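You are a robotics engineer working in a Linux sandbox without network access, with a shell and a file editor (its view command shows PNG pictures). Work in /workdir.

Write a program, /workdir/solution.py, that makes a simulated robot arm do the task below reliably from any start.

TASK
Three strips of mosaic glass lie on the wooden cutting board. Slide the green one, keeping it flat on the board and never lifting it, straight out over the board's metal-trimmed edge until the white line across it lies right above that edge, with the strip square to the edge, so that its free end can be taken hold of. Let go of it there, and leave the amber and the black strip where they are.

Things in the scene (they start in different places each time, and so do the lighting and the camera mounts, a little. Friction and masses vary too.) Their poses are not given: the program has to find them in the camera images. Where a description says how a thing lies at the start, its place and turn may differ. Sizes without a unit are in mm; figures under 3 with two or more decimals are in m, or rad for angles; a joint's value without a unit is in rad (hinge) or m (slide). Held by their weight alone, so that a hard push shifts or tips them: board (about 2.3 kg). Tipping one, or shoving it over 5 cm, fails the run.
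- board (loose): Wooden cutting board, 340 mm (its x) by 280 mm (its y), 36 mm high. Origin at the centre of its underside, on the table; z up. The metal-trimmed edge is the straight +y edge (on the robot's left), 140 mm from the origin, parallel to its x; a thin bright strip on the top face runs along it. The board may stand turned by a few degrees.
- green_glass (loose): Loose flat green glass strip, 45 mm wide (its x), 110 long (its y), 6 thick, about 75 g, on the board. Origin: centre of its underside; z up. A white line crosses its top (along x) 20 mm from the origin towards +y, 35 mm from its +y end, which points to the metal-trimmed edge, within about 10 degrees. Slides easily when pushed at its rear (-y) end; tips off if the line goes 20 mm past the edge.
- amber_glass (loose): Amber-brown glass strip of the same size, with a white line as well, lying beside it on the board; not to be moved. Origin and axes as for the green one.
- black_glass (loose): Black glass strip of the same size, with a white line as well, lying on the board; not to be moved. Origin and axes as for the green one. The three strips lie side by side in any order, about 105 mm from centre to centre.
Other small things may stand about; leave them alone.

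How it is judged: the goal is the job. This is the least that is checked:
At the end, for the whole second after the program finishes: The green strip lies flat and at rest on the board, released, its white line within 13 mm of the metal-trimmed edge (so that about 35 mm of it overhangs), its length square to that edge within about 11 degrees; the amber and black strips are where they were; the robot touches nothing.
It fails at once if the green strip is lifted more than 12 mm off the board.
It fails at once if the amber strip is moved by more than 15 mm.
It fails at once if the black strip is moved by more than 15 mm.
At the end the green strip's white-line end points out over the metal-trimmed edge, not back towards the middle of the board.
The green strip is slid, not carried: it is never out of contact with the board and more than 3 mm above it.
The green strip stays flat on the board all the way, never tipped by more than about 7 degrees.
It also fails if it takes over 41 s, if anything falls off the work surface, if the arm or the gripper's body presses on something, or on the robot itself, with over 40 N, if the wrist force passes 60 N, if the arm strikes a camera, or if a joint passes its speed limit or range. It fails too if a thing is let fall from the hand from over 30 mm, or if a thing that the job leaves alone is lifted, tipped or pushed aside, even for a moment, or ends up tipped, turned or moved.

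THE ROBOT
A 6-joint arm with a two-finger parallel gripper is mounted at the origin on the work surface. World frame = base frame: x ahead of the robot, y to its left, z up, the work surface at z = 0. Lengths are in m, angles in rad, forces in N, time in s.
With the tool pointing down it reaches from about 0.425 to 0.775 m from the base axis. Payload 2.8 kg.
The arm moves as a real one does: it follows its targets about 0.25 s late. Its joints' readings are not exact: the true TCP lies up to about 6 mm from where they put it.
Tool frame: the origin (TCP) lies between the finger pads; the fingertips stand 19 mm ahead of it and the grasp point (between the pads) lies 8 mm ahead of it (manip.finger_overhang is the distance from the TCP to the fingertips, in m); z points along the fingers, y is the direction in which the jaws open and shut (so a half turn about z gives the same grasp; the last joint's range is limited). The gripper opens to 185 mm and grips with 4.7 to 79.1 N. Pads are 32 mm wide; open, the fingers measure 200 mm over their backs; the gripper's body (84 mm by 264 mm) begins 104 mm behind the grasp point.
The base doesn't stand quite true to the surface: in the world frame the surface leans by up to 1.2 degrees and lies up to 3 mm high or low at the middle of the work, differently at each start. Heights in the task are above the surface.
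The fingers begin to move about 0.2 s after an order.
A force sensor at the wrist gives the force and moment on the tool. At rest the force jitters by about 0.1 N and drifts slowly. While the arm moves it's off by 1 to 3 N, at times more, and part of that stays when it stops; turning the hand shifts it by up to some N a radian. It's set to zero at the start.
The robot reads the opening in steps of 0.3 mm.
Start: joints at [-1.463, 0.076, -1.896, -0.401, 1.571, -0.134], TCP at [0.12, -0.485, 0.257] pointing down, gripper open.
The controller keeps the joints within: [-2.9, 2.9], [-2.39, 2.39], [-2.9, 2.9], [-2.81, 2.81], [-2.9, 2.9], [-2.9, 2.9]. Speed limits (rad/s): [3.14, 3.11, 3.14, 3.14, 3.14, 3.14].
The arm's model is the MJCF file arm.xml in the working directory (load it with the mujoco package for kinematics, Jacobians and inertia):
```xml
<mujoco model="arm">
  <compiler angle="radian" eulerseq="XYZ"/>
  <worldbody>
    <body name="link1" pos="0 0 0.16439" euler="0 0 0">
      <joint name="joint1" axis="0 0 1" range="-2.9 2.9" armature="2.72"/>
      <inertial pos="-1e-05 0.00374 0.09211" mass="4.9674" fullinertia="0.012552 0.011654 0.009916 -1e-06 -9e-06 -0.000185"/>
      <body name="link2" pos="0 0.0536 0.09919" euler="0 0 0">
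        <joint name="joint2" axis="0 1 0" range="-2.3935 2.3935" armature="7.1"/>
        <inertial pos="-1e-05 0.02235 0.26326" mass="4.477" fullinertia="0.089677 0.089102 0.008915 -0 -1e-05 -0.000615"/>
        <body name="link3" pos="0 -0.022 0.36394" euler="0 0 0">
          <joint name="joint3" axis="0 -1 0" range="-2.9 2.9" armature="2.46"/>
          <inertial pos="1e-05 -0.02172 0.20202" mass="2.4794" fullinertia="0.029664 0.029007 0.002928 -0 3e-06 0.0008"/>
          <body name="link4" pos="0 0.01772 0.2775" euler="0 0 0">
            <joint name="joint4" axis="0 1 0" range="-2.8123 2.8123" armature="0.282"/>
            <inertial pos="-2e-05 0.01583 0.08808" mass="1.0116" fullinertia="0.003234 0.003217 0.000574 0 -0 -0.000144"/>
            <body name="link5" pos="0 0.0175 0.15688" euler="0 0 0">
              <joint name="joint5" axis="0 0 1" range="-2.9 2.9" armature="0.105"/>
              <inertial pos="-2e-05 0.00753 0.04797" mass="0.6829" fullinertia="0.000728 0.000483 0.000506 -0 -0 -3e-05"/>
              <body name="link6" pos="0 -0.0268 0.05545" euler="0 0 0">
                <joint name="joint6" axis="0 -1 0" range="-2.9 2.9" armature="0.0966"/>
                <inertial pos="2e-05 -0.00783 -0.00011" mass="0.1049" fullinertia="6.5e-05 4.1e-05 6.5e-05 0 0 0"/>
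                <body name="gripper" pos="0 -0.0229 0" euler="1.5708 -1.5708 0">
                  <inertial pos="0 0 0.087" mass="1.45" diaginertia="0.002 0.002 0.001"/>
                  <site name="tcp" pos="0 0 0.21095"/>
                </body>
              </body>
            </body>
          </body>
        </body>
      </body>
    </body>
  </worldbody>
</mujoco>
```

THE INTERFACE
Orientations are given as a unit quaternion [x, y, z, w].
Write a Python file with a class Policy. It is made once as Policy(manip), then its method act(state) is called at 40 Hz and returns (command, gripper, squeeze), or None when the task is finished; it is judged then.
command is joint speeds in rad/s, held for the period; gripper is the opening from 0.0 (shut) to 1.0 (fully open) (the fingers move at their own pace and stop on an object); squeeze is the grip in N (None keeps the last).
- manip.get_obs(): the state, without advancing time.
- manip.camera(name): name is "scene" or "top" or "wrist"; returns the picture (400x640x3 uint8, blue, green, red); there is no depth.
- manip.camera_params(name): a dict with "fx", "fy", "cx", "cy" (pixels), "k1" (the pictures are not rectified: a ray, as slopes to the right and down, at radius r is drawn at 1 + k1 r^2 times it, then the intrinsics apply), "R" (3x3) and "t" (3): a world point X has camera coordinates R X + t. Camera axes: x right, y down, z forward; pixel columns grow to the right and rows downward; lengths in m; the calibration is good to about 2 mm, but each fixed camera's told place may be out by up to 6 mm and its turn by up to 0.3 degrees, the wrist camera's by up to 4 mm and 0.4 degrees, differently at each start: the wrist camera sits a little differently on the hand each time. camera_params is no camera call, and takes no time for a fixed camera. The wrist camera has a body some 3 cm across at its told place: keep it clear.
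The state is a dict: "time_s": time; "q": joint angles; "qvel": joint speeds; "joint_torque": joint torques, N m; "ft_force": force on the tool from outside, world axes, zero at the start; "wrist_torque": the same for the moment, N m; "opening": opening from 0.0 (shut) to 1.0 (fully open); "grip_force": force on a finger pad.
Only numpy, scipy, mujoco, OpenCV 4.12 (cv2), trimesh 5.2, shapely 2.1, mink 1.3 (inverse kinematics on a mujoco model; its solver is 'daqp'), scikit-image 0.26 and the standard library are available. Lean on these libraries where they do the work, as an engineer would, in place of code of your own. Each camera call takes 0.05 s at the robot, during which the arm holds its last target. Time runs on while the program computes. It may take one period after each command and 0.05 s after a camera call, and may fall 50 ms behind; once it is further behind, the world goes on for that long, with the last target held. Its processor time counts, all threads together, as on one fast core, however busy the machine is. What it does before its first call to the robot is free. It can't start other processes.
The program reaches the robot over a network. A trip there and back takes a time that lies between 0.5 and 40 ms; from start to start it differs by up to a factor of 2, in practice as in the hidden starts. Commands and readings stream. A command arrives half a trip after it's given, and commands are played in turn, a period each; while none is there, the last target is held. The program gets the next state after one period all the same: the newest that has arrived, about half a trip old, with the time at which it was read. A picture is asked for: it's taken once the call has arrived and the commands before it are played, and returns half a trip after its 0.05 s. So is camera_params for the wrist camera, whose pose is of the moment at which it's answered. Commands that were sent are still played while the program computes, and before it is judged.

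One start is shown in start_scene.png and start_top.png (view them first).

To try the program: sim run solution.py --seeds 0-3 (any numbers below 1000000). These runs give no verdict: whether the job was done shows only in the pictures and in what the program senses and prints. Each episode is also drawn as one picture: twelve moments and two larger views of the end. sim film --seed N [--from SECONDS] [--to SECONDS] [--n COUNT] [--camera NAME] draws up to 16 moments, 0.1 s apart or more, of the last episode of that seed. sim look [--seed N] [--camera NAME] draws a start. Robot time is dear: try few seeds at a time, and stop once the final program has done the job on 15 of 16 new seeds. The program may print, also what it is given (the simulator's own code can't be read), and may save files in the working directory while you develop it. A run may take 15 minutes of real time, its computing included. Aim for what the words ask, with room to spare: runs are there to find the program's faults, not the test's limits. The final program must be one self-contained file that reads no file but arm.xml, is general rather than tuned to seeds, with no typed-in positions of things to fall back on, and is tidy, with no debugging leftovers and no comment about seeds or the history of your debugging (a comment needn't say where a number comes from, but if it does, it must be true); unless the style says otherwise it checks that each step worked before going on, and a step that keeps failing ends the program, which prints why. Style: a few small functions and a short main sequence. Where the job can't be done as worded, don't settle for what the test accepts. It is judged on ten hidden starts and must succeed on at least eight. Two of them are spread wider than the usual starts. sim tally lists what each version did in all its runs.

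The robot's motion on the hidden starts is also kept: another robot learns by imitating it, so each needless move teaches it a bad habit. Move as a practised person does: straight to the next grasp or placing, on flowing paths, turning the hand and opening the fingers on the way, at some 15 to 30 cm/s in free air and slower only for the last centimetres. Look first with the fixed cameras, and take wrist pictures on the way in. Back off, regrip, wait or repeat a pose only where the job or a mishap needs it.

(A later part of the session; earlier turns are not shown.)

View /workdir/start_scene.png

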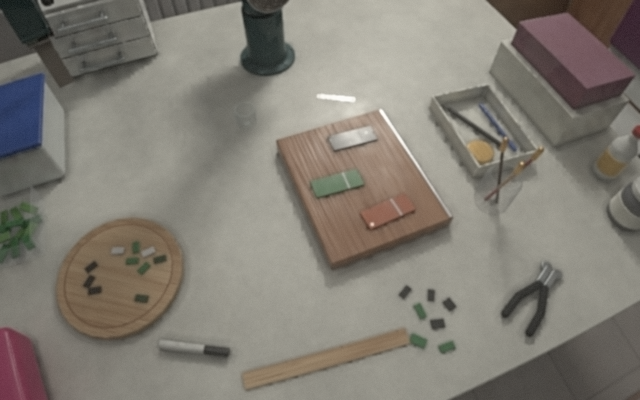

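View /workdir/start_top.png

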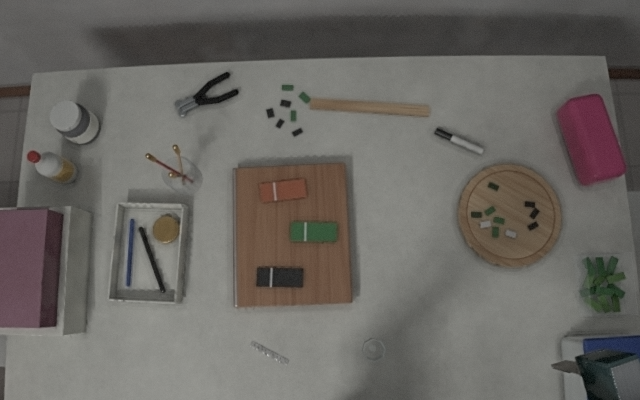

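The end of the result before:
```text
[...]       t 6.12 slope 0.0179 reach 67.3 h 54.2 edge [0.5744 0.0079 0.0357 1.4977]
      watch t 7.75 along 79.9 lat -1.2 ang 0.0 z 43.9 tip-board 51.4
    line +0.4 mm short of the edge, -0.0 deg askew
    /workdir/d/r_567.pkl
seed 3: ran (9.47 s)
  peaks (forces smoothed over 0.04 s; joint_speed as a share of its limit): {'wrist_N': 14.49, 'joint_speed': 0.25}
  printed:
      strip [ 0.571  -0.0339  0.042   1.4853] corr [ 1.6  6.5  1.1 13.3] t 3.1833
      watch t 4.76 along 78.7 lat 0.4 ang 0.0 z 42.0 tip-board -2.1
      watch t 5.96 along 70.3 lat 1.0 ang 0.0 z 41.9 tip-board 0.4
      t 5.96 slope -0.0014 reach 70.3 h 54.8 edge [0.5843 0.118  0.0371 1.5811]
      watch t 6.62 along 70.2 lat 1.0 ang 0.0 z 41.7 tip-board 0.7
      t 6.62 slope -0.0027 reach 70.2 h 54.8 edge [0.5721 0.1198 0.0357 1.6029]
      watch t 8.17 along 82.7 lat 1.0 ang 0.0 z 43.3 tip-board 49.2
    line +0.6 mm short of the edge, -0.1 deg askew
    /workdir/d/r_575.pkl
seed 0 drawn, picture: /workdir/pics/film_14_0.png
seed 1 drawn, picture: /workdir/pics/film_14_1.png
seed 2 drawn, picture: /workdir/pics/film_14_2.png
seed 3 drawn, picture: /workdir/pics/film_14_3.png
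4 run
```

```bash
cd /workdir; python -c "
import pickle,numpy as np,cv2
np.set_printoptions(precision=1,suppress=True,linewidth=170,threshold=99999)
L,P=pickle.load(open('d/r_567.pkl','rb'))
v=np.r_[0,np.linalg.norm(np.diff(L[:,5:8],axis=0),axis=1)/np.maximum(np.diff(L[:,0]),1e-3)]
L[:,0]*=10
print(np.c_[L,v][::3])
cv2.imwrite('m.png',np.vstack([np.hstack(pickle.load(open(f'd/r_{n}.pkl','rb'))[1][-3:]) for n in (468,513,567,575)]))
"
```

View /workdir/m.png

View /workdir/pics/film_14_2.png

```text
[[    0.    120.   -484.8   256.7 -1327.3   119.7  -485.    256.7 -1329.      0.      0.      0.      0. ]
 [    1.3   122.3  -483.3   256.7 -1312.6   119.7  -485.    256.7 -1329.      0.     -0.1    -0.1     0.6]
 [    2.1   127.1  -480.2   256.7 -1283.    119.7  -485.    256.7 -1329.     -0.1     0.     -0.4     1.9]
 [    2.8   134.1  -475.7   256.6 -1238.6   120.2  -484.9   257.4 -1322.9    -0.7    -0.7     0.1    17.5]
 [    3.6   143.6  -469.6   256.3 -1179.5   122.5  -483.7   257.9 -1306.9    -1.1    -0.8    -0.     46.6]
 [    4.3   155.4  -461.9   255.9 -1105.6   127.   -480.8   257.8 -1279.2    -0.9    -0.8    -0.8    82.9]
 [    5.1   169.5  -452.8   255.1 -1016.9   133.6  -476.6   257.5 -1239.1    -0.4    -1.1    -0.3   115. ]
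 [    5.8   186.   -442.1   254.   -913.6   142.2  -471.2   257.2 -1186.1     0.1    -0.2     0.3   146.2]
 [    6.6   203.6  -430.7   252.5  -803.5   153.   -464.5   256.8 -1119.2    -0.8     0.6     0.2   181.5]
 [    7.3   221.2  -419.3   250.6  -693.5   166.1  -456.5   256.2 -1038.8    -0.4    -0.9    -0.    215.9]
 [    8.1   238.7  -408.    248.5  -583.6   180.9  -447.2   255.3  -947.5    -0.     -0.2     2.    240.9]
 [    8.8   256.2  -396.7   246.1  -473.9   196.9  -437.2   254.   -848.8     1.1    -0.6     1.1   257.8]
 [    9.6   273.7  -385.3   243.5  -364.4   213.6  -426.6   252.4  -745.5    -0.3     0.1     1.6   266.5]
 [   10.3   291.2  -374.    240.5  -255.    230.7  -415.8   250.5  -639.6     0.1     0.1     0.6   271.7]
 [   11.1   308.6  -362.8   237.3  -145.9   247.9  -404.7   248.5  -532.1     0.2     0.1     1.1   275.2]
 [   11.8   326.   -351.5   233.8   -37.1   265.3  -393.6   247.4  -423.8    -1.3    -0.7    -0.5   275.2]
 [   12.6   343.3  -340.3   230.     71.5   282.7  -382.6   245.7  -315.1    -0.8    -0.9    -0.2   277.4]
 [   13.3   360.6  -329.1   225.8   179.8   300.1  -371.4   242.8  -206.3     0.2    -0.7    -1.5   278.6]
 [   14.1   377.9  -318.    221.4   287.7   317.4  -360.2   239.4   -97.5     0.4    -1.2    -1.5   279.2]
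 [   14.8   395.   -306.9   216.6   395.2   334.6  -348.8   235.3    11.      0.9     0.1    -1.3   280.8]
 [   15.6   412.1  -295.8   211.3   502.1   351.1  -336.7   230.1   119.4    -0.1     1.6    -0.3   282.5]
 [   16.3   429.1  -284.8   205.7   608.4   367.3  -324.5   224.2   227.4     0.1     0.4    -1.1   279.7]
 [   17.1   445.9  -273.9   199.5   713.9   384.3  -313.3   219.3   335.      0.7     0.2    -1.2   278.3]
 [   17.8   462.6  -263.2   192.7   818.4   401.4  -302.5   214.5   442.1    -0.1     0.8    -0.6   277.5]
 [   18.6   479.   -252.5   185.1   921.5   418.3  -291.6   209.3   548.5    -0.2     0.2    -0.4   278. ]
 [   19.3   495.2  -242.1   176.6  1022.5   435.2  -280.8   203.4   654.2    -2.3     0.4    -0.    278.6]
 [   20.1   510.8  -232.    166.9  1120.4   451.8  -270.1   196.9   758.8    -2.3     1.5    -0.7   278.1]
 [   20.8   525.4  -222.5   155.6  1212.    468.3  -259.5   189.8   861.9     0.1     0.7     0.1   277.7]
 [   21.6   537.1  -215.    143.4  1284.8   484.5  -249.2   181.7   962.7    -0.3     1.1     0.4   277.7]
 [   22.3   544.7  -210.    130.7  1332.4   500.1  -239.2   172.6  1058.8    -0.6     1.6    -0.2   272.3]
 [   23.1   547.8  -208.    118.6  1352.3   514.1  -230.1   162.2  1145.1     0.9     1.3     0.2   256.3]
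 [   23.8   548.   -207.9   111.8  1353.8   531.5  -218.3   142.9  1252.9    -1.1     0.7     0.1   654.1]
 [   25.1   547.8  -208.2   102.   1356.7   537.2  -213.5   132.2  1292.4     0.1     1.     -0.5   155.6]
 [   25.8   547.4  -208.5    92.3  1361.1   541.6  -211.1   124.4  1317.7    -0.7     1.2    -0.2   109.5]
 [   26.6   547.   -208.9    82.5  1365.4   545.8  -210.7   118.4  1334.1    -0.9     0.8     0.1    96.2]
 [   27.3   546.7  -209.2    72.8  1368.6   548.2  -210.6   110.9  1345.3     0.4     1.     -0.4   111.6]
 [   28.1   546.6  -209.3    64.8  1370.1   548.7  -210.4   101.7  1353.4    -1.3     0.4    -0.6   126.6]
 [   28.8   546.6  -209.4    59.9  1370.4   548.7  -210.3    92.1  1359.3    -1.4     1.     -0.3   127.8]
 [   29.6   546.6  -209.4    58.3  1370.5   548.5  -210.2    83.   1363.4    -0.9     0.2    -0.2   116.3]
 [   30.3   546.6  -209.4    57.8  1370.5   548.3  -210.1    75.3  1366.2    -0.5     0.3    -0.     94.5]
 [   31.1   546.6  -209.4    57.3  1370.5   548.   -209.9    69.4  1368.1    -0.5     0.6    -0.4    71.3]
 [   31.8   546.6  -209.4    56.7  1370.5   547.8  -209.8    65.2  1369.1    -0.5     0.2    -0.1    47.8]
 [   32.6   546.6  -209.4    56.2  1370.5   547.7  -209.8    62.5  1369.8    -0.7     0.2    -0.5    31.2]
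 [   33.3   546.6  -209.4    55.7  1370.5   547.7  -209.8    60.8  1370.2    -0.4     0.3     0.2    21.4]
 [   34.1   546.6  -209.4    55.2  1370.5   547.6  -209.7    59.4  1370.4    -0.5     0.7     0.2    16.5]
 [   34.8   546.6  -209.4    54.6  1370.5   547.5  -209.7    58.4  1370.6    -0.6     0.6     0.1    13.9]
 [   35.6   546.6  -209.4    54.1  1370.5   547.5  -209.7    57.5  1370.7    -0.5     0.4     0.1    11.1]
 [   36.3   546.6  -209.4    53.6  1370.5   547.4  -209.6    56.7  1370.6    -0.6     0.4     0.3    10.6]
 [   37.1   546.6  -209.4    53.1  1370.5   547.4  -209.6    56.   1370.7    -0.7     0.4     0.3    10. ]
 [   37.8   546.6  -209.4    52.5  1370.5   547.3  -209.6    55.3  1370.7    -0.9     0.6     0.3     8.9]
 [   38.6   546.6  -209.4    52.   1370.5   547.3  -209.6    54.8  1370.7    -0.7     0.3     0.6     7.7]
 [   39.3   546.6  -209.4    51.5  1370.5   547.3  -209.6    54.2  1370.7    -0.6     0.6     0.3     9. ]
 [   40.1   546.6  -209.4    51.   1370.5   547.3  -209.6    53.6  1370.7    -0.3     0.6     0.2     7.6]
 [   40.8   546.6  -209.4    50.4  1370.5   547.3  -209.6    53.1  1370.7    -0.4     0.2     0.2     7. ]
 [   41.6   546.6  -209.4    49.9  1370.5   547.3  -209.6    52.5  1370.7    -1.      0.5     0.4     6.5]
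 [   42.8   546.6  -209.1    54.2  1370.5   547.3  -209.6    52.3  1371.     -8.9     4.1    13.8     0.3]
 [   43.6   546.9  -208.     54.2  1370.5   547.3  -209.6    52.3  1371.1    -9.      4.     13.7     0.9]
 [   44.3   547.3  -206.1    54.2  1370.5   547.3  -209.6    52.3  1371.     -8.6     3.9    12.8     0.9]
 [   45.1   547.8  -203.3    54.2  1370.5   547.4  -209.6    52.4  1371.1    -3.7     0.7     3.4     3. ]
 [   45.8   548.5  -199.7    54.2  1370.5   547.5  -208.9    52.5  1371.9    -0.9    -0.3     0.8    15. ]
 [   46.6   549.4  -195.3    54.2  1370.5   547.8  -207.     52.8  1371.     -0.7     0.2     0.3    29.8]
 [   47.3   552.3  -190.4    54.2  1397.2   548.3  -204.3    53.4  1370.8    -0.2     0.1     0.6    41.4]
 [   48.1   555.3  -184.8    54.2  1427.    549.2  -200.9    54.   1373.9    -0.4     0.8    -0.4    50.5]
 [   48.8   558.1  -179.2    54.2  1457.    550.6  -196.8    54.3  1381.4    -0.1    -0.2     0.6    61.3]
 [   49.6   560.8  -173.4    54.2  1487.    551.9  -191.8    54.   1399.1    -1.3    -0.1    -0.3    72. ]
 [   50.3   562.   -167.5    54.2  1497.6   553.3  -186.3    53.7  1421.8    -1.3     0.2    -0.6    77.1]
 [   51.1   562.4  -161.5    54.2  1497.6   555.4  -180.7    53.8  1446.     -0.7    -0.5    -1.3    80.2]
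 [   51.8   562.9  -155.5    54.2  1497.6   558.2  -175.5    54.6  1464.9    -0.6    -0.2    -0.5    79.6]
 [   52.6   563.3  -149.5    54.2  1497.6   560.2  -169.9    54.8  1477.7    -0.4     0.3     0.3    77.4]
 [   53.3   563.8  -143.5    54.1  1497.6   563.1  -160.1    54.8  1493.     -0.8     0.3    -0.2   255.7]
 [   54.7   564.2  -137.6    54.1  1497.6   564.3  -155.     54.8  1495.5    -0.6     0.1     0.1    65.4]
 [   55.4   564.6  -131.6    54.1  1497.6   564.6  -150.3    54.8  1496.7    -1.5     0.1     0.5    62.8]
 [   56.2   565.1  -125.6    54.1  1497.6   564.7  -145.3    54.7  1497.1    -0.9     0.      0.4    68.1]
 [   56.9   565.5  -119.6    54.1  1497.6   564.9  -140.     54.7  1497.3    -0.4     0.2     0.     72. ]
 [   57.7   565.9  -113.6    54.1  1497.6   565.3  -134.4    54.8  1497.5    -0.6    -0.5     0.8    76.4]
 [   58.4   566.4  -107.6    54.1  1497.6   565.7  -128.6    54.8  1497.6    -0.9     0.1     0.7    78.2]
 [   59.2   566.8  -101.7    54.1  1497.6   566.1  -122.7    54.8  1497.7    -1.1    -0.4     0.4    78.5]
 [   59.9   567.3   -95.8    54.1  1497.6   566.5  -116.8    54.8  1497.7    -0.8     0.2     0.     79.7]
 [   60.7   567.6   -90.8    54.3  1497.7   567.2  -106.9    54.8  1497.8    -1.4     0.2     0.7   237.6]
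 [   61.9   567.9   -86.7    54.9  1497.7   567.6  -101.5    54.8  1498.1    -0.9     0.4     0.3    66.2]
 [   62.7   568.2   -83.4    55.5  1497.7   567.9   -97.1    54.8  1498.1    -0.6    -0.7    -0.     57. ]
 [   63.4   568.3   -81.1    56.1  1497.7   568.1   -93.     55.   1497.9    -0.8     0.8    -0.4    53. ]
 [   64.2   568.4   -79.6    56.3  1497.7   568.5   -89.4    55.5  1497.9    -0.8     0.4    -0.4    48.5]
 [   64.9   568.5   -79.3    56.4  1497.7   568.9   -86.2    56.2  1497.9    -0.7     0.4     0.1    40.6]
 [   65.7   568.5   -79.3    56.4  1497.7   569.3   -83.8    56.9  1497.9    -0.5     0.5    -0.3    30.2]
 [   66.4   568.5   -79.3    56.4  1497.7   569.6   -82.2    57.3  1498.     -1.      0.4    -0.3    19.6]
 [   67.2   568.5   -79.3    56.4  1497.7   569.7   -81.1    57.5  1497.9    -0.3     0.5    -0.5    11.8]
 [   67.9   568.5   -79.3    56.4  1497.7   569.8   -80.5    57.6  1497.7    -0.4     0.5    -0.3     6.6]
 [   68.7   568.5   -79.3    56.4  1497.7   569.8   -80.2    57.6  1497.6    -0.5     0.2     0.      4. ]
 [   69.4   568.5   -79.6    56.4  1497.7   569.7   -80.     57.5  1497.5    -0.5     0.4     0.2     5.3]
 [   70.2   568.2   -82.3    56.7  1497.7   569.5   -79.9    57.4  1497.5    -0.5     0.2     0.4     3.3]
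 [   70.9   567.9   -87.2    59.4  1497.7   569.4   -79.8    57.3  1497.5    -0.6     0.2     0.1     3.1]
 [   71.7   567.6   -91.1    66.8  1497.7   569.1   -79.7    57.2  1497.5    -0.3     0.6    -0.      4.9]
 [   72.4   567.5   -93.     77.9  1497.7   568.    -80.7    57.7  1500.     -0.5     0.5    -0.2    31.5]
 [   73.2   567.4   -93.9    91.2  1497.7   566.    -83.2    59.8  1500.2    -1.9     0.4    -1.3    60.2]
 [   73.9   567.4   -94.2   104.1  1497.7   565.2   -86.3    65.6  1499.4    -1.4     0.4    -1.4   107.8]
 [   74.7   567.4   -94.2   114.3  1497.7   565.7   -88.9    75.1  1498.5    -0.4    -0.1    -0.4   139.9]
 [   75.4   567.4   -94.2   121.6  1497.7   566.3   -90.7    86.1  1498.1    -0.8     0.4    -0.    149.8]
 [   76.2   567.4   -94.2   125.7  1497.7   566.7   -91.7    97.   1498.1    -0.4    -0.3     1.    141.9]
 [   76.9   567.4   -94.2   126.4  1497.7   567.2   -92.6   113.   1498.2    -0.9     0.2     0.2   371.7]]
```

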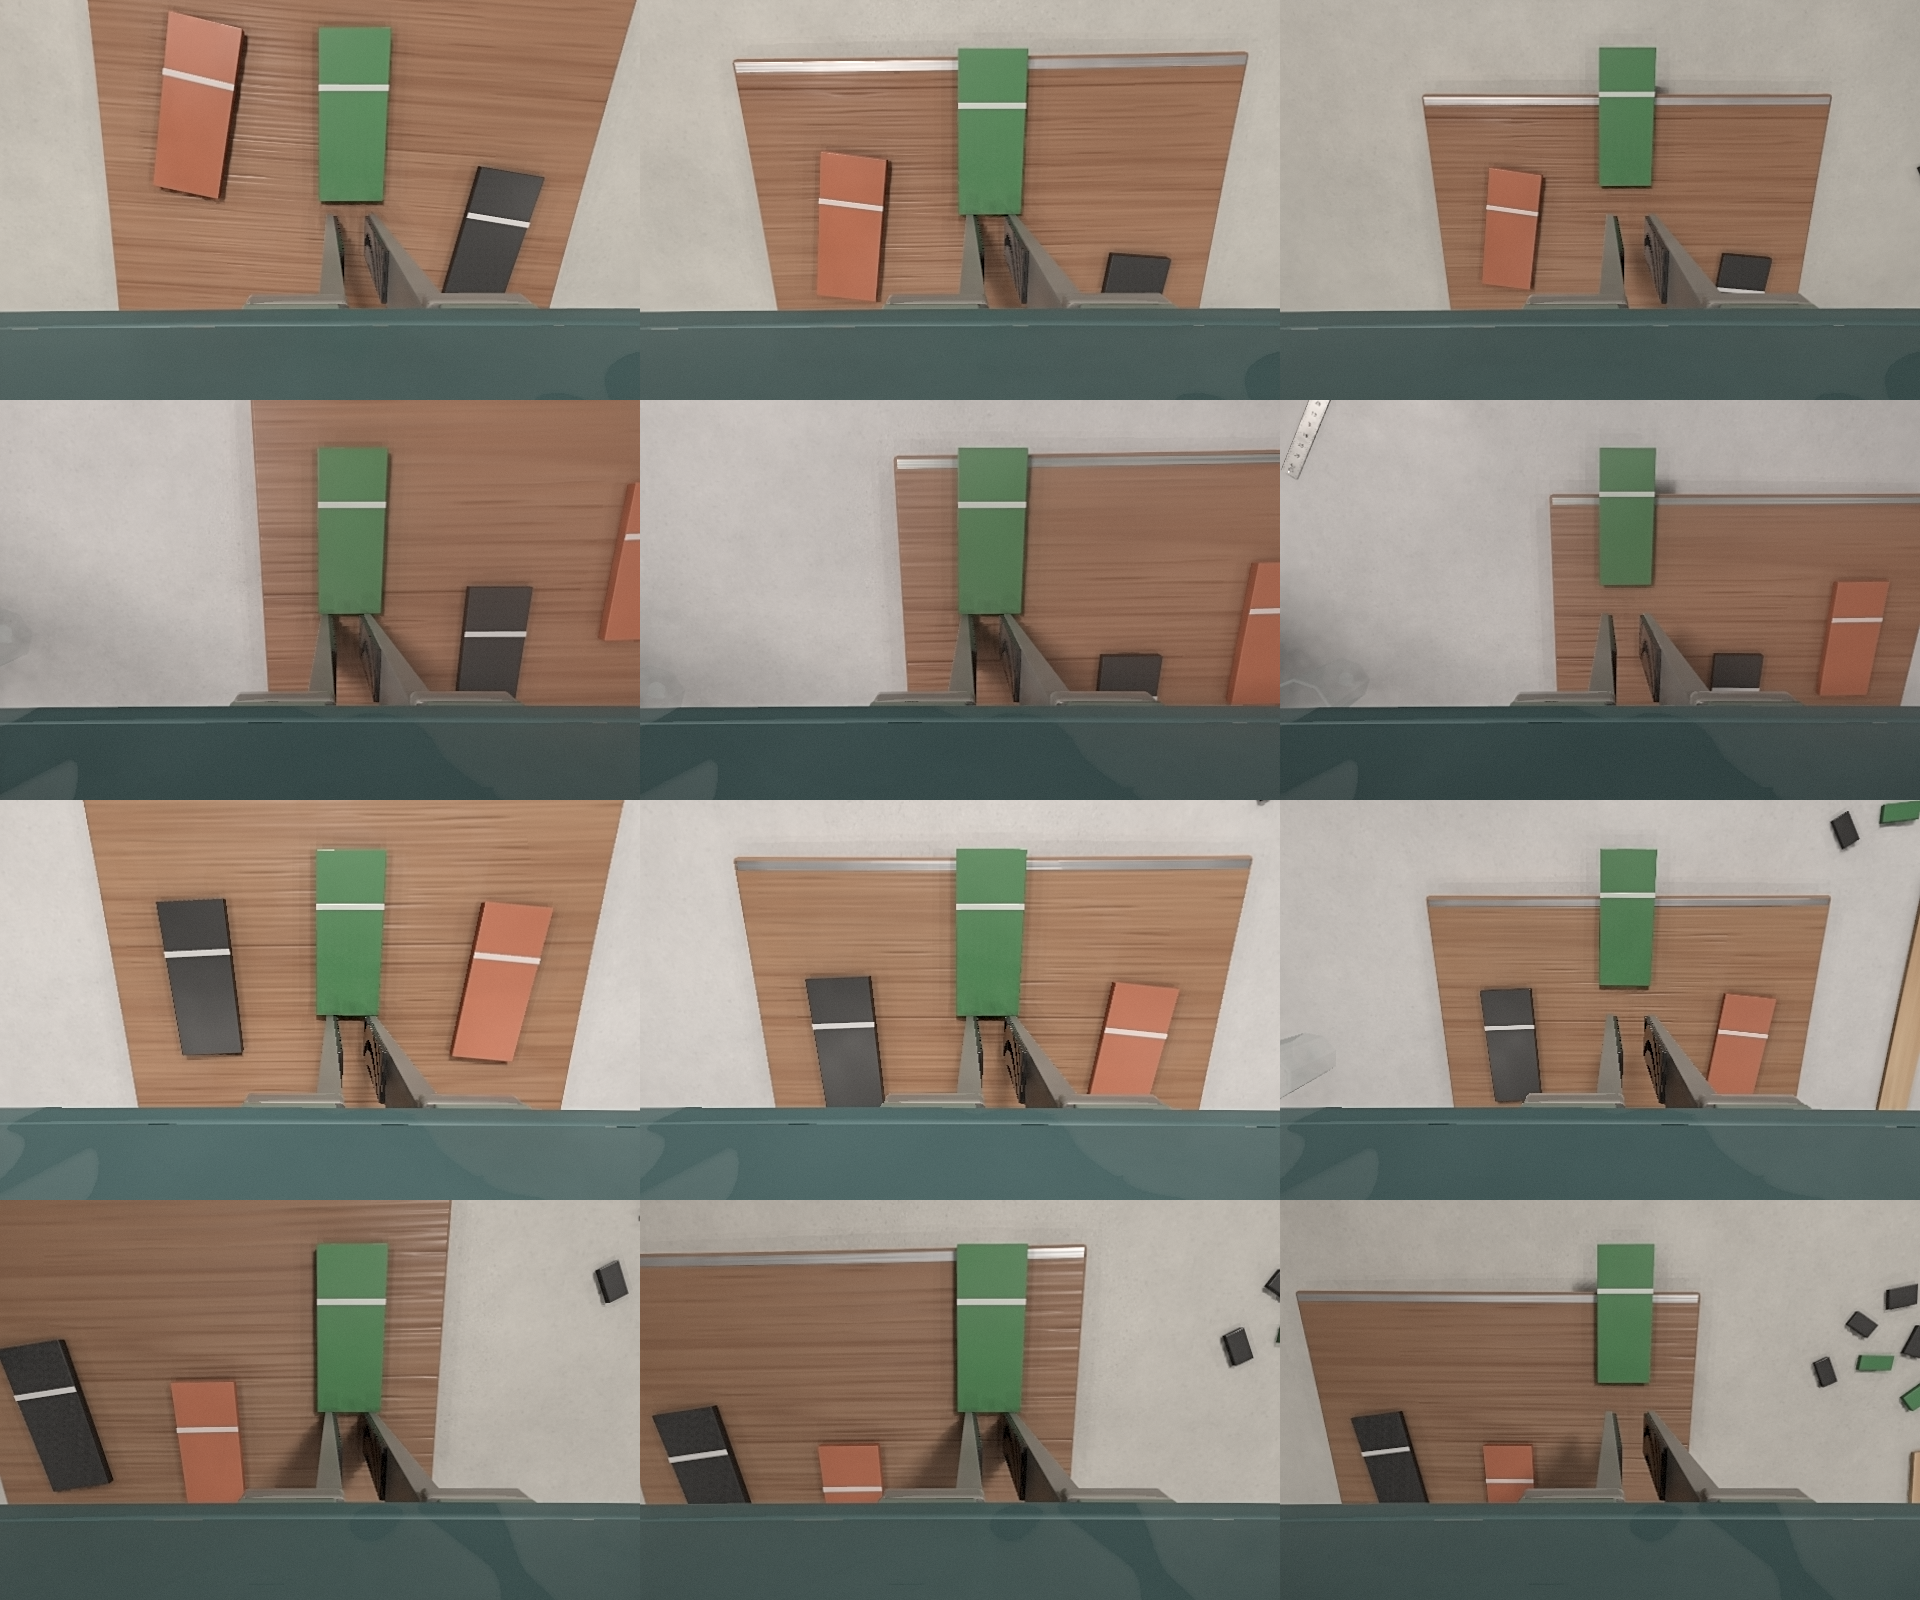

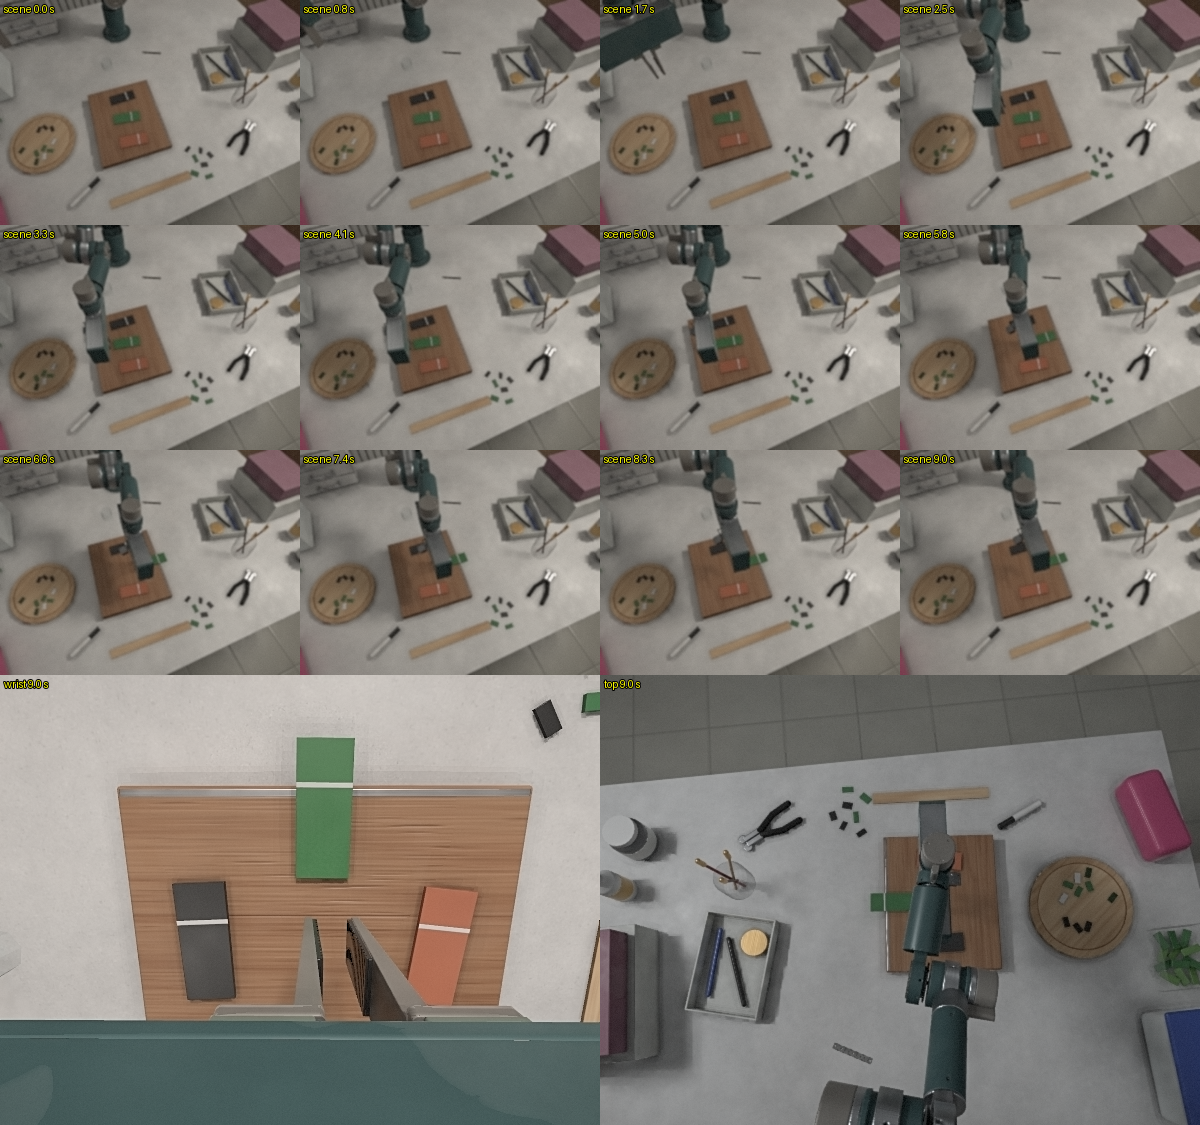

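```bash
cd /workdir; cat > wrap2.txt <<'E'

_push=push;_td=touch_down;_Z=[]
def touch_down(hand):
    r=yield from _td(hand);_Z.append(hand.target[2]-HOVER);return r
def push(hand,s,e):
    yield from _push(hand,s,e)
    z=hand.pose()[2]
    yield from glide(hand,[hand.target-k*along(hand.target) for k in(.001,.002,.003)],.02,0)
    yield from touch_down(hand)
    print('  TRUE rise %.1f end clearance %.1f'%((_Z[-1]-_Z[-2])*1e3,(z-_Z[-1])*1e3))
_rs=range_strip
def range_strip(v,q):
    span=np.arange(-0.005, 0.005, 0.0002);h=(-v.R.T@v.t)[2]-q[2]
    def cen(prof,sg,fr=.3):
        c=sg*gaussian_filter1d(prof,3,order=1); return np.average(span,weights=np.maximum(c-fr*c.max(),0))
    Z=lambda m,t:1e3*(q[2]+h-h*t/m)
    gr=lambda c:c[:,1]-c[:,2]; lum=lambda c:c@[.114,.587,.299]
    E=lambda e,w=.016:plan_view(v,q,e+span,np.linspace(-w,w,33)).mean(1)
    S=lambda e,a,b:plan_view(v,q,np.linspace(a,b,60),e+span).mean(0)
    fr=.055+cen(gr(E(.055)),-1);re=-.055+cen(gr(E(-.055)),1);rl=-.055+cen(lum(E(-.055,.008)),1,.5)
    l=lum(E(.02));ln=.02+np.average(span,weights=np.maximum(l-(l.max()+l.min())/2,0))
    w=.045+cen(gr(S(.0225,-.045,.012)),-1)-cen(gr(S(-.0225,-.045,.012)),1)
    print('     len,line,lineLum,width',np.array([Z(fr-re,.11),Z(ln-re,.075),Z(ln-rl,.075),Z(w,.045)]).round(1),'y',round(q[1]*1e3))
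    return _rs(v,q)
E
cat solution.py wrap.txt wrap2.txt > dev.py; sim run dev.py --seeds 2,4,5,6,7 | grep -v watch
```

```text
seed 2: ran (9.95 s)
  peaks (forces smoothed over 0.04 s; joint_speed as a share of its limit): {'wrist_N': 16.13, 'joint_speed': 0.29}
  printed:
         len,line,lineLum,width [40.5 41.4 39.8 39.3] y -132
      strip [ 0.5651 -0.1307  0.042   1.3535] corr [-2.8 -1.2 -1.5 16.9] t 2.9583
         len,line,lineLum,width [39.9 40.4 39.5 39. ] y -133
         len,line,lineLum,width [39.9 40.9 40.6 39.5] y -97
      t 5.39 slope -0.0013 reach 67.2 h 54.2 edge [0.5918 0.0068 0.0345 1.4976]
         len,line,lineLum,width [41.7 41.9 41.2 40.2] y -43
      t 6.12 slope 0.0179 reach 67.3 h 54.2 edge [0.5744 0.0079 0.0357 1.4977]
      TRUE rise 1.8 end clearance 3.3
         len,line,lineLum,width [42.9 44.  42.7 43.2] y -12
    line +0.5 mm short of the edge, -0.1 deg askew
    /workdir/d/r_567.pkl
seed 4: ran (9.82 s)
  peaks (forces smoothed over 0.04 s; joint_speed as a share of its limit): {'wrist_N': 14.45, 'joint_speed': 0.21}
  printed:
         len,line,lineLum,width [42.4 43.  41.3 43.6] y 51
      strip [0.5705 0.0459 0.042  1.3734] corr [ 5.5  5.4  0.4 35.7] t 3.3583
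         len,line,lineLum,width [41.7 42.1 41.8 41.7] y 51
         len,line,lineLum,width [41.4 41.8 41.7 41.5] y 116
      t 5.57 slope -0.0043 reach 70.9 h 60.5 edge [0.6079 0.2151 0.0364 1.4767]
         len,line,lineLum,width [41.  41.6 41.9 41.4] y 163
      t 6.22 slope -0.0061 reach 70.9 h 60.5 edge [0.5935 0.216  0.035  1.5027]
      TRUE rise -0.8 end clearance 2.5
         len,line,lineLum,width [42.2 42.8 40.5 42.4] y 195
    line +1.2 mm short of the edge, +0.1 deg askew
    /workdir/d/r_584.pkl
seed 5: ran (9.09 s)
  peaks (forces smoothed over 0.04 s; joint_speed as a share of its limit): {'wrist_N': 11.64, 'joint_speed': 0.23}
  printed:
         len,line,lineLum,width [42.  42.8 40.6 41.3] y -9
      strip [ 0.5638 -0.0146  0.042   1.3838] corr [ 6.2  5.3  0.  16.1] t 3.2083
         len,line,lineLum,width [40.9 41.  40.  40.1] y -10
         len,line,lineLum,width [40.7 40.9 40.3 40.7] y 50
      t 5.89 slope -0.0030 reach 73.1 h 55.5 edge [0.5781 0.1    0.0347 1.5386]
      TRUE rise 1.6 end clearance 0.7
         len,line,lineLum,width [42.6 43.4 42.1 41.3] y 80
    line +0.5 mm short of the edge, +0.0 deg askew
    /workdir/d/r_573.pkl
seed 6: ran (10.44 s)
  peaks (forces smoothed over 0.04 s; joint_speed as a share of its limit): {'wrist_N': 10.92, 'joint_speed': 0.29}
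  printed:
         len,line,lineLum,width [49.2 49.5 47.8 50.3] y -36
      strip [ 0.4973 -0.0402  0.042   1.4995] corr [ 4.3  4.   7.2 14.7] t 2.9333
         len,line,lineLum,width [48.6 48.9 47.1 48.7] y -37
         len,line,lineLum,width [48.6 48.8 48.7 48.7] y 2
      t 5.66 slope 0.0008 reach 69.8 h 60.7 edge [0.5147 0.1533 0.0432 1.5516]
         len,line,lineLum,width [48.7 49.  49.1 48.8] y 51
      t 6.33 slope 0.0019 reach 69.8 h 60.7 edge [0.5147 0.1533 0.0432 1.5516]
         len,line,lineLum,width [48.4 48.7 49.  48.7] y 101
      t 7.01 slope -0.0015 reach 69.7 h 60.7 edge [0.5047 0.1525 0.0424 1.5585]
      TRUE rise 0.5 end clearance 1.8
         len,line,lineLum,width [49.4 49.9 49.2 50.2] y 132
    line +0.8 mm short of the edge, -0.3 deg askew
    /workdir/d/r_504.pkl
seed 7: ran (10.67 s)
  peaks (forces smoothed over 0.04 s; joint_speed as a share of its limit): {'wrist_N': 11.75, 'joint_speed': 0.24}
  printed:
         len,line,lineLum,width [46.4 46.5 44.1 48.7] y 13
      strip [0.6727 0.008  0.042  1.6142] corr [ 2.2  4.6  4.4 17.9] t 3.5833
         len,line,lineLum,width [45.7 45.7 44.6 46.3] y 12
         len,line,lineLum,width [46.8 46.4 49.3 47.4] y 70
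      t 6.41 slope 0.0162 reach 70.0 h 59.2 edge [0.6688 0.1719 0.0404 1.5149]
         len,line,lineLum,width [47.  47.2 47.2 48.4] y 119
      t 7.07 slope 0.0117 reach 69.8 h 59.2 edge [0.681  0.1722 0.041  1.5333]
      TRUE rise 2.4 end clearance 1.9
         len,line,lineLum,width [48.4 49.1 46.6 50.3] y 152
    line +0.5 mm short of the edge, +0.0 deg askew
    /workdir/d/r_677.pkl
seed 2 drawn, picture: /workdir/pics/film_19_2.png
seed 4 drawn, picture: /workdir/pics/film_19_4.png
seed 5 drawn, picture: /workdir/pics/film_19_5.png
seed 6 drawn, picture: /workdir/pics/film_19_6.png
seed 7 drawn, picture: /workdir/pics/film_19_7.png
5 run
```

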